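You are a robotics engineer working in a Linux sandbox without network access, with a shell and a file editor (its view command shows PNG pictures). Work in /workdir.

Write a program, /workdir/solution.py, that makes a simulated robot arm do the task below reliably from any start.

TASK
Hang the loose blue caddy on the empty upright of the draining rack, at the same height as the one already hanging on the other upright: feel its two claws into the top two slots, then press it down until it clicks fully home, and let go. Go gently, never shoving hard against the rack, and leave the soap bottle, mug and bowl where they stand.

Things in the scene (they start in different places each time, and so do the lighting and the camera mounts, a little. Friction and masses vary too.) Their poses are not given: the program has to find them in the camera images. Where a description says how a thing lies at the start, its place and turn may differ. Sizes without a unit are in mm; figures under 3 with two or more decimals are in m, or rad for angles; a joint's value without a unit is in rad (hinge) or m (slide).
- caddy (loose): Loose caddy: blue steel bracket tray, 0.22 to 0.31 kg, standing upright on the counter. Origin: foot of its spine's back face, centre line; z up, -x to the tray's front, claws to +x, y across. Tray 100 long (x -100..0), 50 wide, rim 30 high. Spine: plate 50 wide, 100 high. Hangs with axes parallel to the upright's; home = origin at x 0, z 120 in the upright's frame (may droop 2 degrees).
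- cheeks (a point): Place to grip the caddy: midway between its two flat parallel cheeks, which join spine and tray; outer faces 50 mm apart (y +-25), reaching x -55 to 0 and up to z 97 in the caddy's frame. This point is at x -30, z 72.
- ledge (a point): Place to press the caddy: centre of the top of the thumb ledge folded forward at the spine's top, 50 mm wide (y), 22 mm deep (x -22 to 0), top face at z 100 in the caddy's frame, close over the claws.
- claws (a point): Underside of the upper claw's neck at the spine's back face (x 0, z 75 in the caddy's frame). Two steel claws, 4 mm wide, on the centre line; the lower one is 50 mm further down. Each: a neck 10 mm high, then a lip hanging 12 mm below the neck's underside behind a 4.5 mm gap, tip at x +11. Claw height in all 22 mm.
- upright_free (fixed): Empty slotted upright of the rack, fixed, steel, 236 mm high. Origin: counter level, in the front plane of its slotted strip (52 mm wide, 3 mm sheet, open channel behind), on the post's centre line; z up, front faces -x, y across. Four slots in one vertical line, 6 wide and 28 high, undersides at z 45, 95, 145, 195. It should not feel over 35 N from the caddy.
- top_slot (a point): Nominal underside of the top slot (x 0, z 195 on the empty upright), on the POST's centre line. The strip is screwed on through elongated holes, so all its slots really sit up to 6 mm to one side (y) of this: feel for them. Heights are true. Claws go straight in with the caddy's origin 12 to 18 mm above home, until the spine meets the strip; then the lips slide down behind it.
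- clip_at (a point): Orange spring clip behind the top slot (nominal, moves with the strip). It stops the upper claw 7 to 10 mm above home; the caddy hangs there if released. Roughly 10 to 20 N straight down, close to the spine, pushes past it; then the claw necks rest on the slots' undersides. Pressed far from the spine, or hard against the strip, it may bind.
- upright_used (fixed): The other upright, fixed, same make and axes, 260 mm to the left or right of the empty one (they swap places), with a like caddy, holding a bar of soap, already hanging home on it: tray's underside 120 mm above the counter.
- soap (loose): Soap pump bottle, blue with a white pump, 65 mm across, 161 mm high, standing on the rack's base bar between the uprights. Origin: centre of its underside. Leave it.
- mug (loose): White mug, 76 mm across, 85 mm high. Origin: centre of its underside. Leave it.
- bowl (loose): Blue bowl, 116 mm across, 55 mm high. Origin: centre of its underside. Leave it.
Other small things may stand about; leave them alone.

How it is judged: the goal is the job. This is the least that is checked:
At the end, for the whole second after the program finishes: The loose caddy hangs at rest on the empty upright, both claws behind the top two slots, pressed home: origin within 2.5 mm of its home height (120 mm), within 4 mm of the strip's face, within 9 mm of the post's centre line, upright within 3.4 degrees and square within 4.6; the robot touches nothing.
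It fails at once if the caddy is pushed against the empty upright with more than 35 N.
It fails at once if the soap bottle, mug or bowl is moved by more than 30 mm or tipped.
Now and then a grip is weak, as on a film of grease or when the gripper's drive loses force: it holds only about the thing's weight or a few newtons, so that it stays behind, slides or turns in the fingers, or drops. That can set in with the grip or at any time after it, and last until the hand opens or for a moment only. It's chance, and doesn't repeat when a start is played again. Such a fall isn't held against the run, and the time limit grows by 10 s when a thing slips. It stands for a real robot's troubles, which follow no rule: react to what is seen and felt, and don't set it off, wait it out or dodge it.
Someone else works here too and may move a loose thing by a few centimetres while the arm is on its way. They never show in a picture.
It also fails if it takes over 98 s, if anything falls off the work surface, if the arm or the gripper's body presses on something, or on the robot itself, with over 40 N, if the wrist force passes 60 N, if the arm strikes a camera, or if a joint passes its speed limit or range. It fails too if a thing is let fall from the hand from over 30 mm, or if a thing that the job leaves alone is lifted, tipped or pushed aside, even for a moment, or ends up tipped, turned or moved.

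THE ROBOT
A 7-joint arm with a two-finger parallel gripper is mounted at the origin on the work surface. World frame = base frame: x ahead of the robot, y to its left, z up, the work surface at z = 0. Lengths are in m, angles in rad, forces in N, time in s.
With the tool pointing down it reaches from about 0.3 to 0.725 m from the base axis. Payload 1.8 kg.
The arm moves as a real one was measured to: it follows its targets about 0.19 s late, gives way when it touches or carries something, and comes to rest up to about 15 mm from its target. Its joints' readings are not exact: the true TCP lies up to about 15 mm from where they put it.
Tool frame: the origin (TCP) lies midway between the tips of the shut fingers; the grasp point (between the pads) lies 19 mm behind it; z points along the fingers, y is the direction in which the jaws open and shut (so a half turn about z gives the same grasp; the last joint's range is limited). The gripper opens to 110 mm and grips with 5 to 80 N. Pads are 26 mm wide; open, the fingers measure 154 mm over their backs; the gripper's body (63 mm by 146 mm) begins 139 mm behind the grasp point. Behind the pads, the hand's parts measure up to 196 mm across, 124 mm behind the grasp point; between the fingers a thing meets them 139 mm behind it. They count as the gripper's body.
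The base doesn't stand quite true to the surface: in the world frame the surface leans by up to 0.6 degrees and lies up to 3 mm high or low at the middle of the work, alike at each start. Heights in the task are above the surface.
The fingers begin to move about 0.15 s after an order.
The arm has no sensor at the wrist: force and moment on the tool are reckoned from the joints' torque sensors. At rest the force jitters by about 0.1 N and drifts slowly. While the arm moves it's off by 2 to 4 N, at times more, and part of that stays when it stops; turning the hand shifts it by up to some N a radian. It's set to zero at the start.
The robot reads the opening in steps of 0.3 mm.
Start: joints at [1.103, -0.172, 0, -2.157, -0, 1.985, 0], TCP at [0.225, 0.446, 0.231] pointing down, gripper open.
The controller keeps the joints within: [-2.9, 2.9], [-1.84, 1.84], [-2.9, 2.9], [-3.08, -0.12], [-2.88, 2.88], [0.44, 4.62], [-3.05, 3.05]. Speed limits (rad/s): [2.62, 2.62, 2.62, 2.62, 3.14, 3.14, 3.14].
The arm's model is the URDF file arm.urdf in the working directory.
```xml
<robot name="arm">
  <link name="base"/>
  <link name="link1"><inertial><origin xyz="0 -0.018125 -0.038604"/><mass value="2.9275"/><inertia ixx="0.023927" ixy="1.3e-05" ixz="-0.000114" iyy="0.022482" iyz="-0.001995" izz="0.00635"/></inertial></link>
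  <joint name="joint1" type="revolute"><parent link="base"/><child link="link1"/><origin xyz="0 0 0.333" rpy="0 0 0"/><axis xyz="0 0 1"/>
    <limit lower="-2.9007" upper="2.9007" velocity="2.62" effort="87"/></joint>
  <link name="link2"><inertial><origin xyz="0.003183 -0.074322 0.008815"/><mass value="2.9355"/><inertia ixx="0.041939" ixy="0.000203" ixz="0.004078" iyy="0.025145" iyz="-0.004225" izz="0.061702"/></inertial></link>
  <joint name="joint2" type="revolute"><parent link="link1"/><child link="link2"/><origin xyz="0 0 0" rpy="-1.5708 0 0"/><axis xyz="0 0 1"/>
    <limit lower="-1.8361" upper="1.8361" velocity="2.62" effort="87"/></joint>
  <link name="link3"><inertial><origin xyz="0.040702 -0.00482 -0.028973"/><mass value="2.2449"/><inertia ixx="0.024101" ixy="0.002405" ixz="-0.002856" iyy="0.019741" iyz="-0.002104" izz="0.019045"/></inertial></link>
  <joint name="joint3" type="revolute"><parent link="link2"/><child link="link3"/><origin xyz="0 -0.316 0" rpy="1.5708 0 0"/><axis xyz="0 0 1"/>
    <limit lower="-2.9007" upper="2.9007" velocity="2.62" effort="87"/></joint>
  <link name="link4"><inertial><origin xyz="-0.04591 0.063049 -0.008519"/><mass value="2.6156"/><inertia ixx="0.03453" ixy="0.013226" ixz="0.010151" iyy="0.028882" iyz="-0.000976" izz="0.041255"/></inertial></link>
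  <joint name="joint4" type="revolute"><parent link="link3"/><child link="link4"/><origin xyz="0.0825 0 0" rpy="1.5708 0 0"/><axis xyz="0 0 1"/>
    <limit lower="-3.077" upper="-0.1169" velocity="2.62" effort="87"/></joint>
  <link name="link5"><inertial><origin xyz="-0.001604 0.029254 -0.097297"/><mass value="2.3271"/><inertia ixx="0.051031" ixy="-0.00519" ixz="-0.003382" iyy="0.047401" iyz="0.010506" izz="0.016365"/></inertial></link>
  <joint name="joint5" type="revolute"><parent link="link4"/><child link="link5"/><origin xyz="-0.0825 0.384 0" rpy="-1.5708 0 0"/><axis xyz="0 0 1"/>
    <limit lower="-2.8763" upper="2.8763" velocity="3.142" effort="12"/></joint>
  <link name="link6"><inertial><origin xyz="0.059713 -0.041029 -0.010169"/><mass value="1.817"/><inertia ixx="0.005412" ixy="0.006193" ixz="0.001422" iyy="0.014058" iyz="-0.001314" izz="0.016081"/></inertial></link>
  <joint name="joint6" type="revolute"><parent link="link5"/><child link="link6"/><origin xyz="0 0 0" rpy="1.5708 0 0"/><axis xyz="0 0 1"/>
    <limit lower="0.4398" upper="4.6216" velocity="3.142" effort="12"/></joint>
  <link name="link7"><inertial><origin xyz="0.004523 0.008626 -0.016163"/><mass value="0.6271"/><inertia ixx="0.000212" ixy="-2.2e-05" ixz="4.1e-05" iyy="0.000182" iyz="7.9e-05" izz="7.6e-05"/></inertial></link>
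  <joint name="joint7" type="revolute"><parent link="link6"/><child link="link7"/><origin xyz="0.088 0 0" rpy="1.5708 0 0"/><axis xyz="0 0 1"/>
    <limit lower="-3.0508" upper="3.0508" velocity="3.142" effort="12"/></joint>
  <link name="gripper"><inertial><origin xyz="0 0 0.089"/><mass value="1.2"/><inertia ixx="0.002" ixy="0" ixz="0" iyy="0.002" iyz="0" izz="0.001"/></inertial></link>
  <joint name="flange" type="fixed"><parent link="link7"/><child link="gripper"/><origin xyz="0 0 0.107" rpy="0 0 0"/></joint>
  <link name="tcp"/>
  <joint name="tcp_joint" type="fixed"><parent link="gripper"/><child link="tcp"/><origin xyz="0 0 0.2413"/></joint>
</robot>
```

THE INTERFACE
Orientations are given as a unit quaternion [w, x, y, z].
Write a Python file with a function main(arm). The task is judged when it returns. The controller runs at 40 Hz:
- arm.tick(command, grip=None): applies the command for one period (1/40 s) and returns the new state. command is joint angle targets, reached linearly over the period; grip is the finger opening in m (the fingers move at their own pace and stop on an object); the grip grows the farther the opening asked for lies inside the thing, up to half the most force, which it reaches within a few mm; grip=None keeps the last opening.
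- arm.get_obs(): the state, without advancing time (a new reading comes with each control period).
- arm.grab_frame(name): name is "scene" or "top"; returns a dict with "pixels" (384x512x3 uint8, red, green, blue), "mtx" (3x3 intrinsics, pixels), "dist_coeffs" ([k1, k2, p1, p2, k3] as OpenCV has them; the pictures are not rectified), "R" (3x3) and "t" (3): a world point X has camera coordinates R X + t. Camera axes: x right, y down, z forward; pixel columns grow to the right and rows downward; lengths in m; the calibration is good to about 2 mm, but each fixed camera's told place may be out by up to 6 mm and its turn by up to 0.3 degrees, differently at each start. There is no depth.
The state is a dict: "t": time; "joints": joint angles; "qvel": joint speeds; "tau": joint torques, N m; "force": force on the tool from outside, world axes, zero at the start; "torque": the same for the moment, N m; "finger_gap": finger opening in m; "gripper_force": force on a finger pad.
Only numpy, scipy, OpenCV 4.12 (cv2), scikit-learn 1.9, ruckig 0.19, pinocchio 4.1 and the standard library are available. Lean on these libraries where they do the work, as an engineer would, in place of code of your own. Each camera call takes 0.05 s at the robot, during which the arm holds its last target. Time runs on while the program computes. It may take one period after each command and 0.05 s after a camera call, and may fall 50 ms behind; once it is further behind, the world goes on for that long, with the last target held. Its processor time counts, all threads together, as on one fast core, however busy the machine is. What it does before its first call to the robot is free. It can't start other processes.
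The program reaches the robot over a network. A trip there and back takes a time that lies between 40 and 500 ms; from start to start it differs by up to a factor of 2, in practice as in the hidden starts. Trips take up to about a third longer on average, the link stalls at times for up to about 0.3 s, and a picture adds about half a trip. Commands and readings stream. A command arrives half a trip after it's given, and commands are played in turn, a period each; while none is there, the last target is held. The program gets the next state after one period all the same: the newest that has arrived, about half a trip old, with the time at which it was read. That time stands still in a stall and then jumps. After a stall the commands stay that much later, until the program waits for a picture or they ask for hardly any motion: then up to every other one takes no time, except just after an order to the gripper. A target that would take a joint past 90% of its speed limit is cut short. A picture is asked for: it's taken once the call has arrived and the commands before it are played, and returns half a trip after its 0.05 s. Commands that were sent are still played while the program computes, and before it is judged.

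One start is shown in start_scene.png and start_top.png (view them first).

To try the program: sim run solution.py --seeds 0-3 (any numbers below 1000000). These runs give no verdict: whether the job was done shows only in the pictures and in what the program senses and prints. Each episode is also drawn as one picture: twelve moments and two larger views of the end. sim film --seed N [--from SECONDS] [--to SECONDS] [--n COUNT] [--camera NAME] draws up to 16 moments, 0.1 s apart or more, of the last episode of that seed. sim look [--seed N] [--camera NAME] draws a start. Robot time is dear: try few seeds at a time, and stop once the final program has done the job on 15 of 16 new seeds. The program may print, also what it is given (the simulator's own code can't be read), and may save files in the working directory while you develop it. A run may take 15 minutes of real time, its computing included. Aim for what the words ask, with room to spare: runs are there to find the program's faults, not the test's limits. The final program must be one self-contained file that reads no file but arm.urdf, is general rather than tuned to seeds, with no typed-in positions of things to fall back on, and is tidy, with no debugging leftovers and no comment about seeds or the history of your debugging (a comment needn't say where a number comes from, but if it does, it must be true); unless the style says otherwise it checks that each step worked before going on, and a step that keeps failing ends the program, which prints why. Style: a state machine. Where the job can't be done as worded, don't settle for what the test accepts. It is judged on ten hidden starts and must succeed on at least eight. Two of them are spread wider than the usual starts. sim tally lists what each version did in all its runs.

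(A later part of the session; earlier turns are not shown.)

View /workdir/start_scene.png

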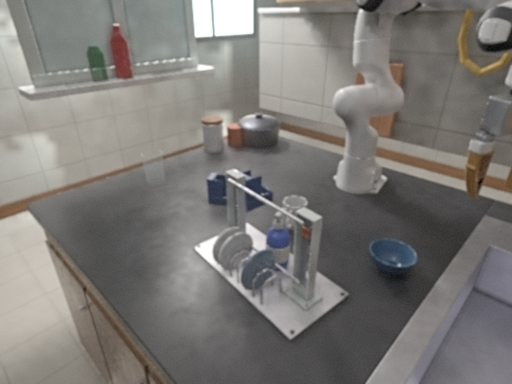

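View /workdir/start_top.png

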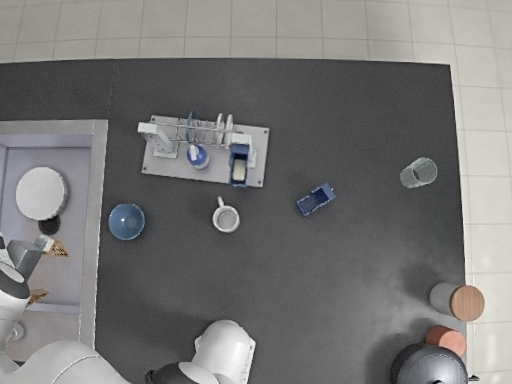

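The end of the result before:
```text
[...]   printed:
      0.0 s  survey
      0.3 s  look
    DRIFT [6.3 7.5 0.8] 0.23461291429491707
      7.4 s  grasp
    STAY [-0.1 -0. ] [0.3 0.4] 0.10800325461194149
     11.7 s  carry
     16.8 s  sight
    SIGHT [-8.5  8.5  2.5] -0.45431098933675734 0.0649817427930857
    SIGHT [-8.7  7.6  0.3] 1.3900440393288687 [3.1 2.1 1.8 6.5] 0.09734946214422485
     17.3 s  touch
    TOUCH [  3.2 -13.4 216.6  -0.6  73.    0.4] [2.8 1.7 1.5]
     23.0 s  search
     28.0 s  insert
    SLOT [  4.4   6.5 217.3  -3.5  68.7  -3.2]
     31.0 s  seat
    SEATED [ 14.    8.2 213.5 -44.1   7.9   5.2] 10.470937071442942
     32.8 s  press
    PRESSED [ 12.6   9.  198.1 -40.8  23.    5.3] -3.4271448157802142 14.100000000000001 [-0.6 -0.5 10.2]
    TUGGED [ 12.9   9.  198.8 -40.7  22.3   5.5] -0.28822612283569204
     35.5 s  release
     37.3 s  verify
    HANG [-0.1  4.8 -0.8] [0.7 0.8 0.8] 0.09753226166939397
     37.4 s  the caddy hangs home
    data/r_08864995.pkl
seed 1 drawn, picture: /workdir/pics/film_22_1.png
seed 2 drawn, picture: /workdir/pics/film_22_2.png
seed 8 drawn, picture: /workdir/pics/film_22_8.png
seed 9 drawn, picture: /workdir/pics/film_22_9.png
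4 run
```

```bash
cd /workdir; python dev/pl.py 9; cat > dev/sg.py <<'E'
import sys,pickle;sys.path.insert(0,'.')
from solution import *
import solution
np.set_printoptions(precision=1,suppress=True,linewidth=150)
out=[]
for sd in sys.argv[1:]:
  d=pickle.load(open(f'data/run{sd}.pkl','rb'))
  class A:
    def get_obs(s):return d['log'][0]
  r=Robot(A())
  for p in [p for p in d['pics'] if p['tag']=='sight' and p['name']=='scene'][:2]:
    v=View(p['frame'],d['corr'][p['name']]);T=r.fk(np.array(p['state']['joints']));C=T*pin.SE3(p['in_hand']);u=v.project(C.act(np.array([-.03,0,.06]))).astype(int)-45
    im=np.vstack([cv2.resize(a[u[1]:u[1]+90,u[0]:u[0]+90].astype(np.uint8),(360,360),interpolation=cv2.INTER_CUBIC) for a in(v.rgb[...,::-1],np.dstack([v.blue*255,v.blue*255*~v.teal,v.blue*255]))])
    for q in v.project(place(C,CADDY)): cv2.polylines(im,[cv2.convexHull(((q-u+.5)*4+[0,360]).astype(np.int32))],True,(0,255,0))
    print(sd,pin.SE3(d['upright']).actInv(C).translation*1e3,pin.SE3(p['in_hand']).translation*1e3)
    out.append(im)
cv2.imwrite('/tmp/c.png',np.hstack(out))
E
python dev/sg.py 1 8 2 9
```

View /tmp/a.png

View /tmp/c.png

```text
1 [-93.    0.5 210. ] [30.2  0.  51.9]
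1 [-95.1  -0.3 210.8] [30.3  0.  51.9]
8 [-59.6   0.7 209. ] [30.6  0.  53.3]
2 [-60.8  -1.3 176. ] [30.1  0.  52.9]
9 [-60.3   0.  210.9] [30.2  0.  53. ]
```

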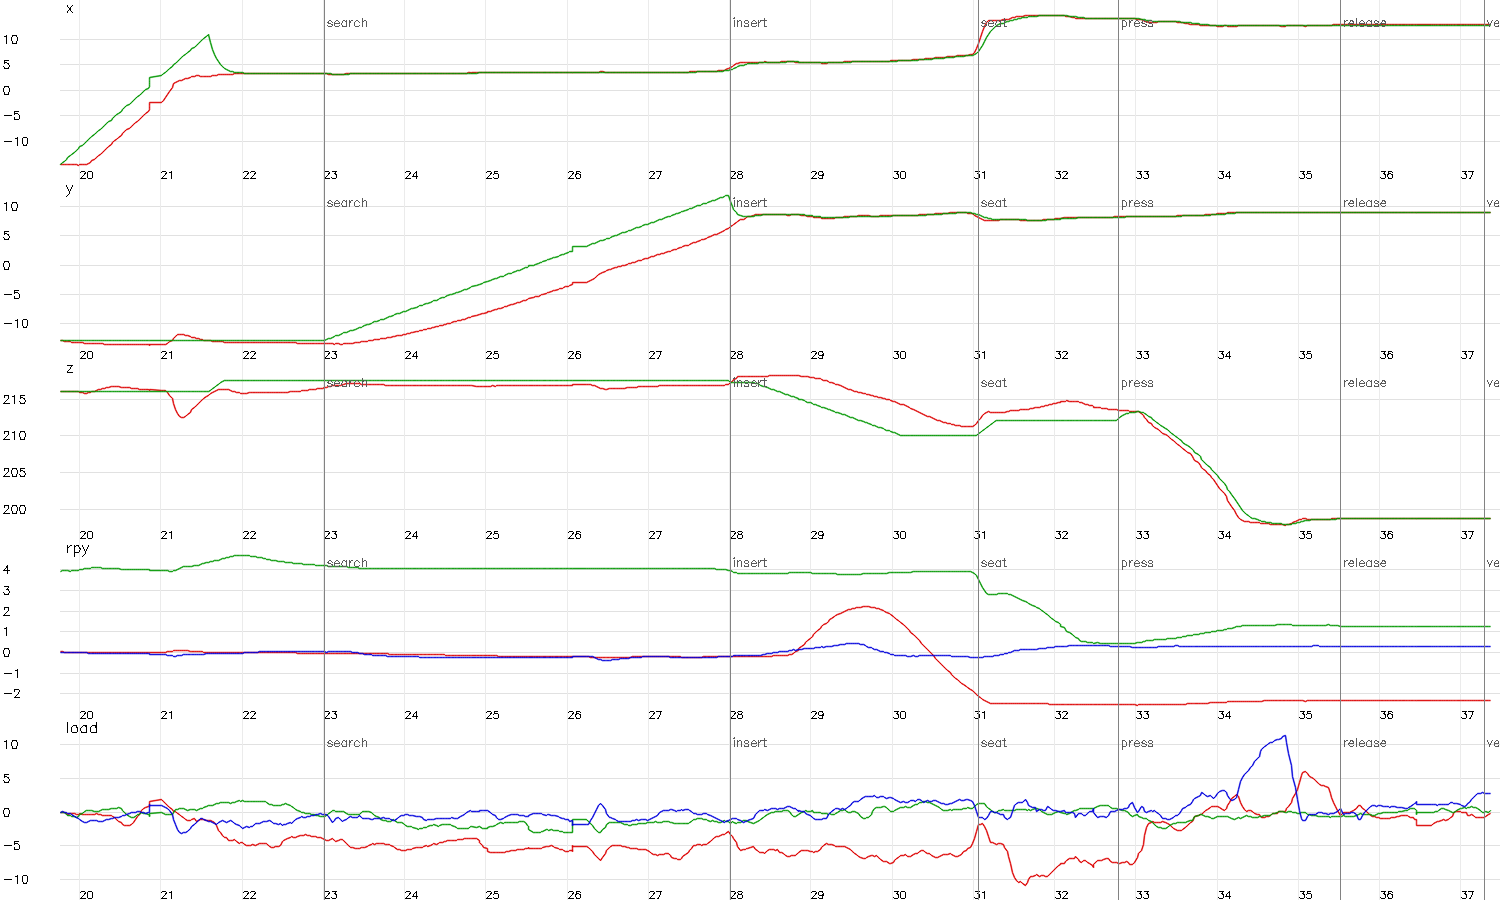

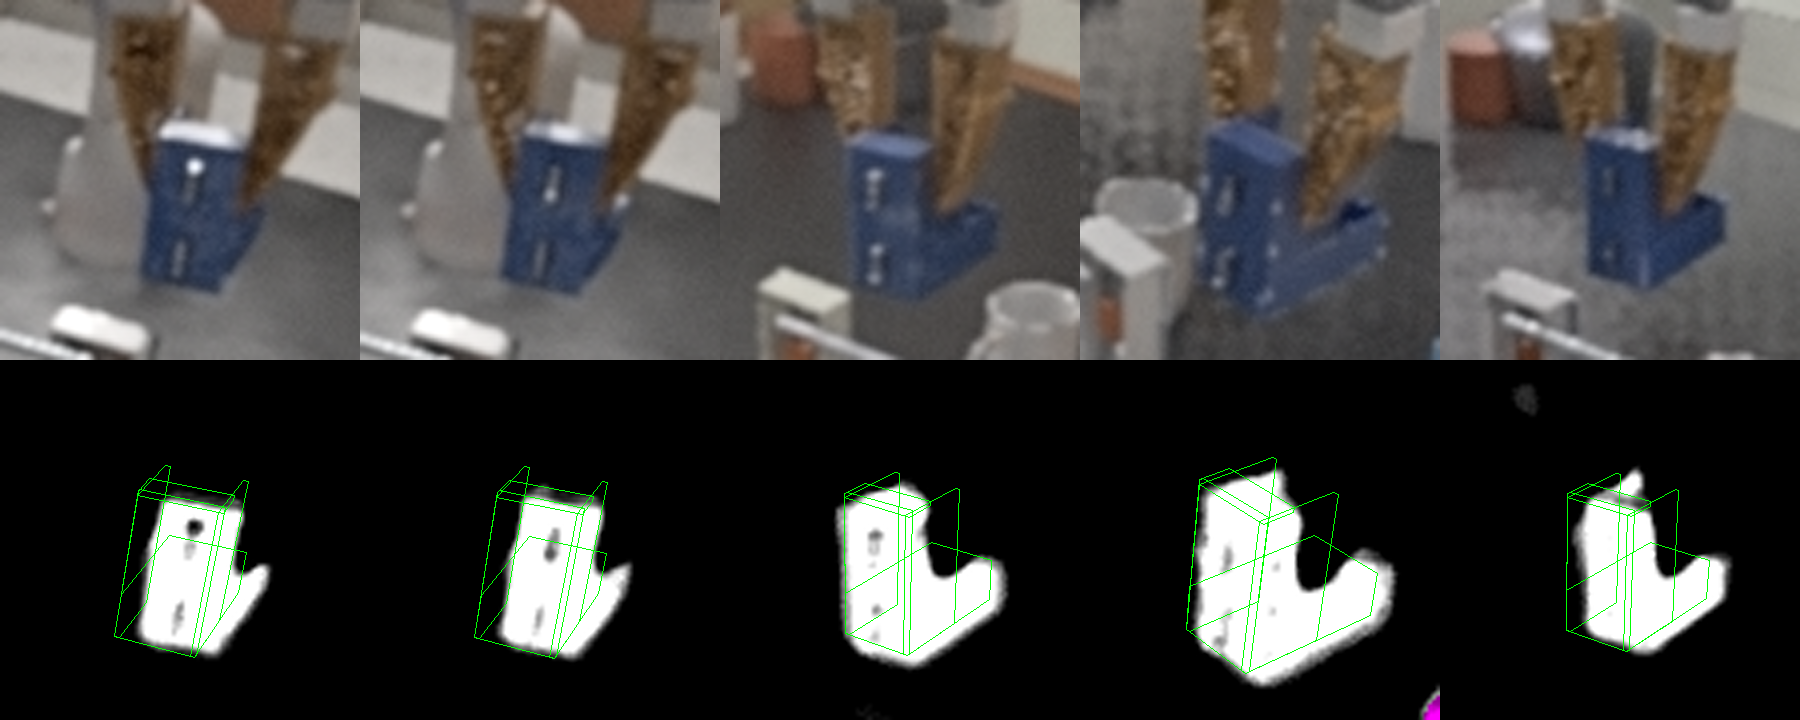

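```bash
cd /workdir; python dev/pl.py 1 18 37; sim film --seed 1 --from 10.5 --to 34 --n 8 --camera top
```

View /tmp/a.png

```text
picture: /workdir/pics/part_0_1.png
```

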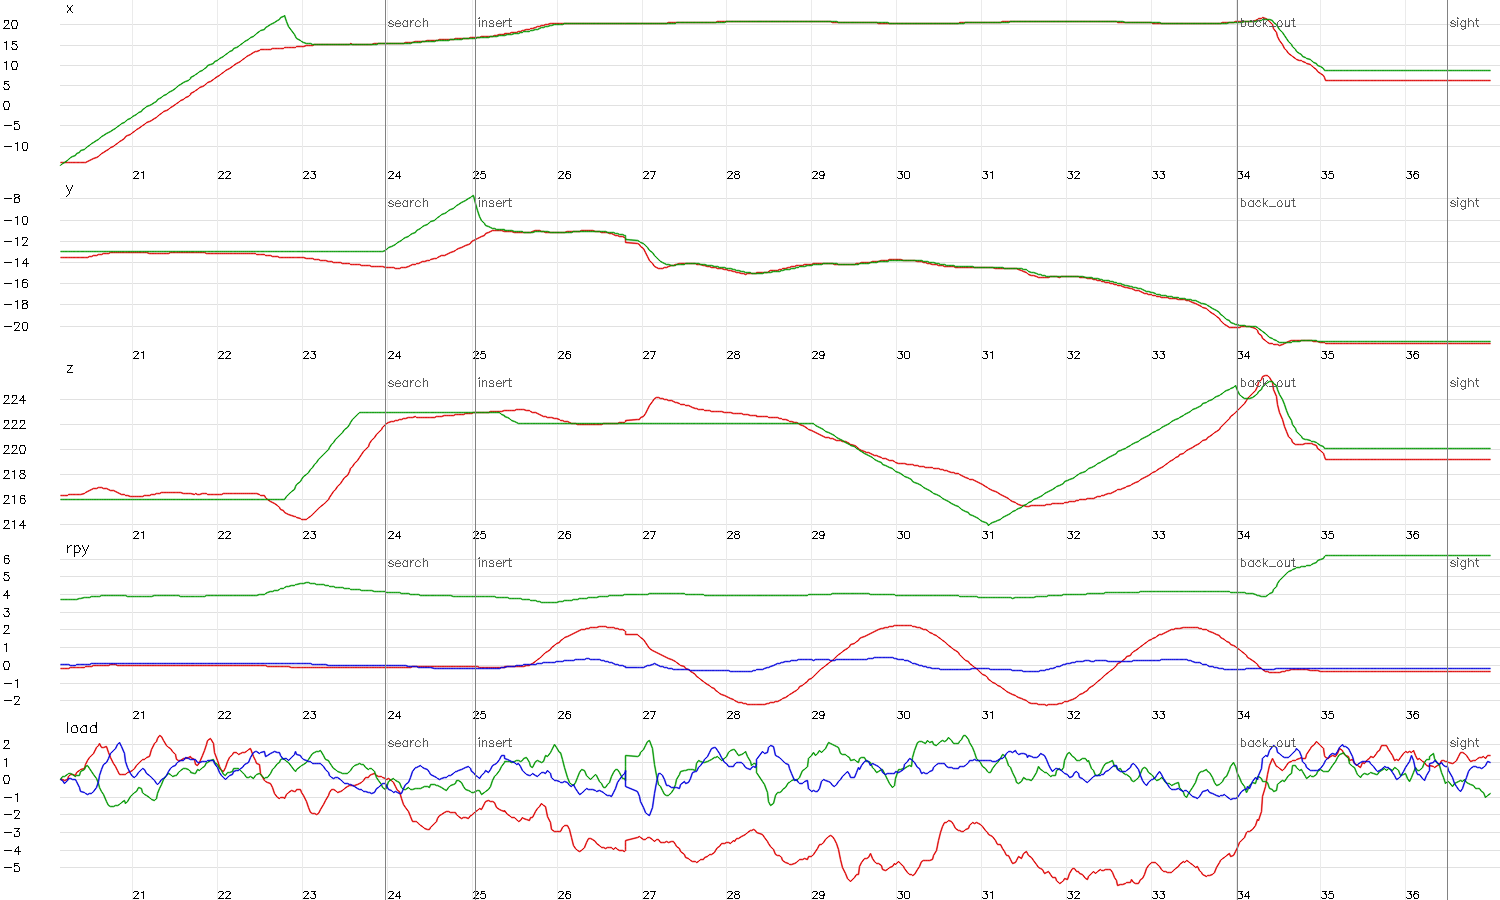

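```bash
cd /workdir; sim film --seed 1 --from 11 --to 28 --n 6 --camera scene; python -c "
import cv2;a=cv2.imread('pics/part_0_1.png');print(a.shape)"; ls -t pics | head -3; cp pics/$(ls -t pics | head -1) /tmp/b.png
```

View /workdir/pics/part_0_1.png

```text
picture: /workdir/pics/part_1_1.png
(900, 1200, 3)
part_1_1.png
part_0_1.png
film_22_9.png
```

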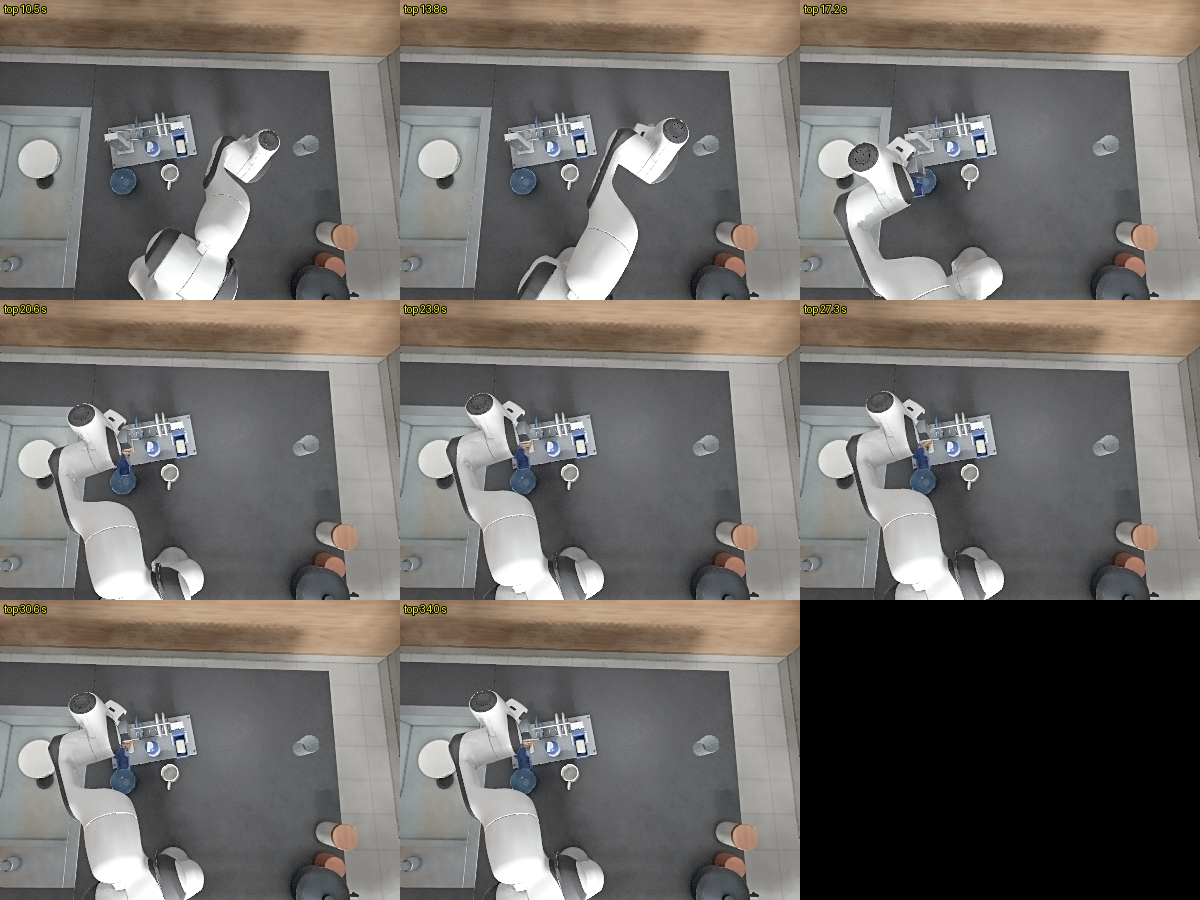

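```bash
cd /workdir; cat > dev/gr.py <<'E'
import sys,pickle;sys.path.insert(0,'.')
from solution import *
np.set_printoptions(precision=1,suppress=True,linewidth=150)
for sd in (1,2,8,9):
  d=pickle.load(open(f'data/run{sd}.pkl','rb'));L=d['log']
  print(sd,[(l['tag'],round(l['finger_gap']*1e3,1),round(l['gripper_force']),round(l['joints'][6],2)) for a,l in zip(L,L[1:]) if a['tag']!=l['tag'] and l['tag'] in('carry','sight','search','back_out','press','release')])
d=pickle.load(open(f'data/run1.pkl','rb'))
class A:
    def get_obs(s):return d['log'][0]
r=Robot(A());out=[];P=d['pics'];print([(p['tag'],p['name']) for p in P])
for k in(2,3,4,5,8,11):
    p=P[k];v=View(p['frame'],d['corr'][p['name']]);T=r.fk(np.array(p['state']['joints']))
    C=pin.SE3(P[3]['caddy']) if k<4 else shifted(T*pin.SE3(p['in_hand']),[-.004,.012,0]);u=v.project(C.act(np.array([-.03,0,.08]))).astype(int)-35
    im=cv2.resize(p['frame']['pixels'][u[1]:u[1]+70,u[0]:u[0]+70,::-1],(630,630),interpolation=cv2.INTER_CUBIC)
    for S in(place(C,CADDY),place(shifted(T,[-.004,.012,0]),finger_shapes(p['state']['finger_gap']))):
      for q in v.project(S): cv2.polylines(im,[cv2.convexHull(((q-u+.5)*9).astype(np.int32))],True,(0,255,0))
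    out.append(im)
cv2.imwrite('/tmp/c.png',np.vstack([np.hstack(out[:3]),np.hstack(out[3:])]))
E
python dev/gr.py
```

View /tmp/c.png

```text
1 [('carry', 51.6, 37, np.float64(-2.95)), ('sight', 48.2, 40, np.float64(0.31)), ('search', 48.2, 40, np.float64(0.19)), ('back_out', 48.2, 40, np.float64(0.17)), ('sight', 48.2, 40, np.float64(0.29)), ('carry', 48.2, 40, np.float64(-2.95)), ('sight', 48.2, 40, np.float64(0.31)), ('carry', 48.2, 40, np.float64(-2.94)), ('sight', 48.2, 40, np.float64(0.31)), ('carry', 48.2, 40, np.float64(-2.95))]
2 [('carry', 48.8, 39, np.float64(-0.08)), ('sight', 48.8, 39, np.float64(0.5)), ('search', 48.8, 39, np.float64(0.43)), ('press', 48.8, 39, np.float64(0.48)), ('release', 48.8, 39, np.float64(0.49))]
8 [('carry', 48.8, 39, np.float64(0.61)), ('sight', 48.8, 39, np.float64(-0.1)), ('search', 48.8, 39, np.float64(-0.12)), ('press', 48.8, 39, np.float64(-0.07)), ('release', 48.8, 39, np.float64(-0.07))]
9 [('carry', 48.8, 39, np.float64(1.76)), ('sight', 48.8, 39, np.float64(-0.14)), ('search', 48.8, 39, np.float64(-0.17)), ('press', 48.8, 40, np.float64(-0.1)), ('release', 48.8, 39, np.float64(-0.1))]
[('survey', 'top'), ('survey', 'scene'), ('look', 'top'), ('grasp', 'scene'), ('sight', 'scene'), ('sight', 'scene'), ('look', 'top'), ('grasp', 'scene'), ('sight', 'scene'), ('look', 'top'), ('grasp', 'scene'), ('sight', 'scene'), ('look', 'top'), ('grasp', 'scene')]
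```

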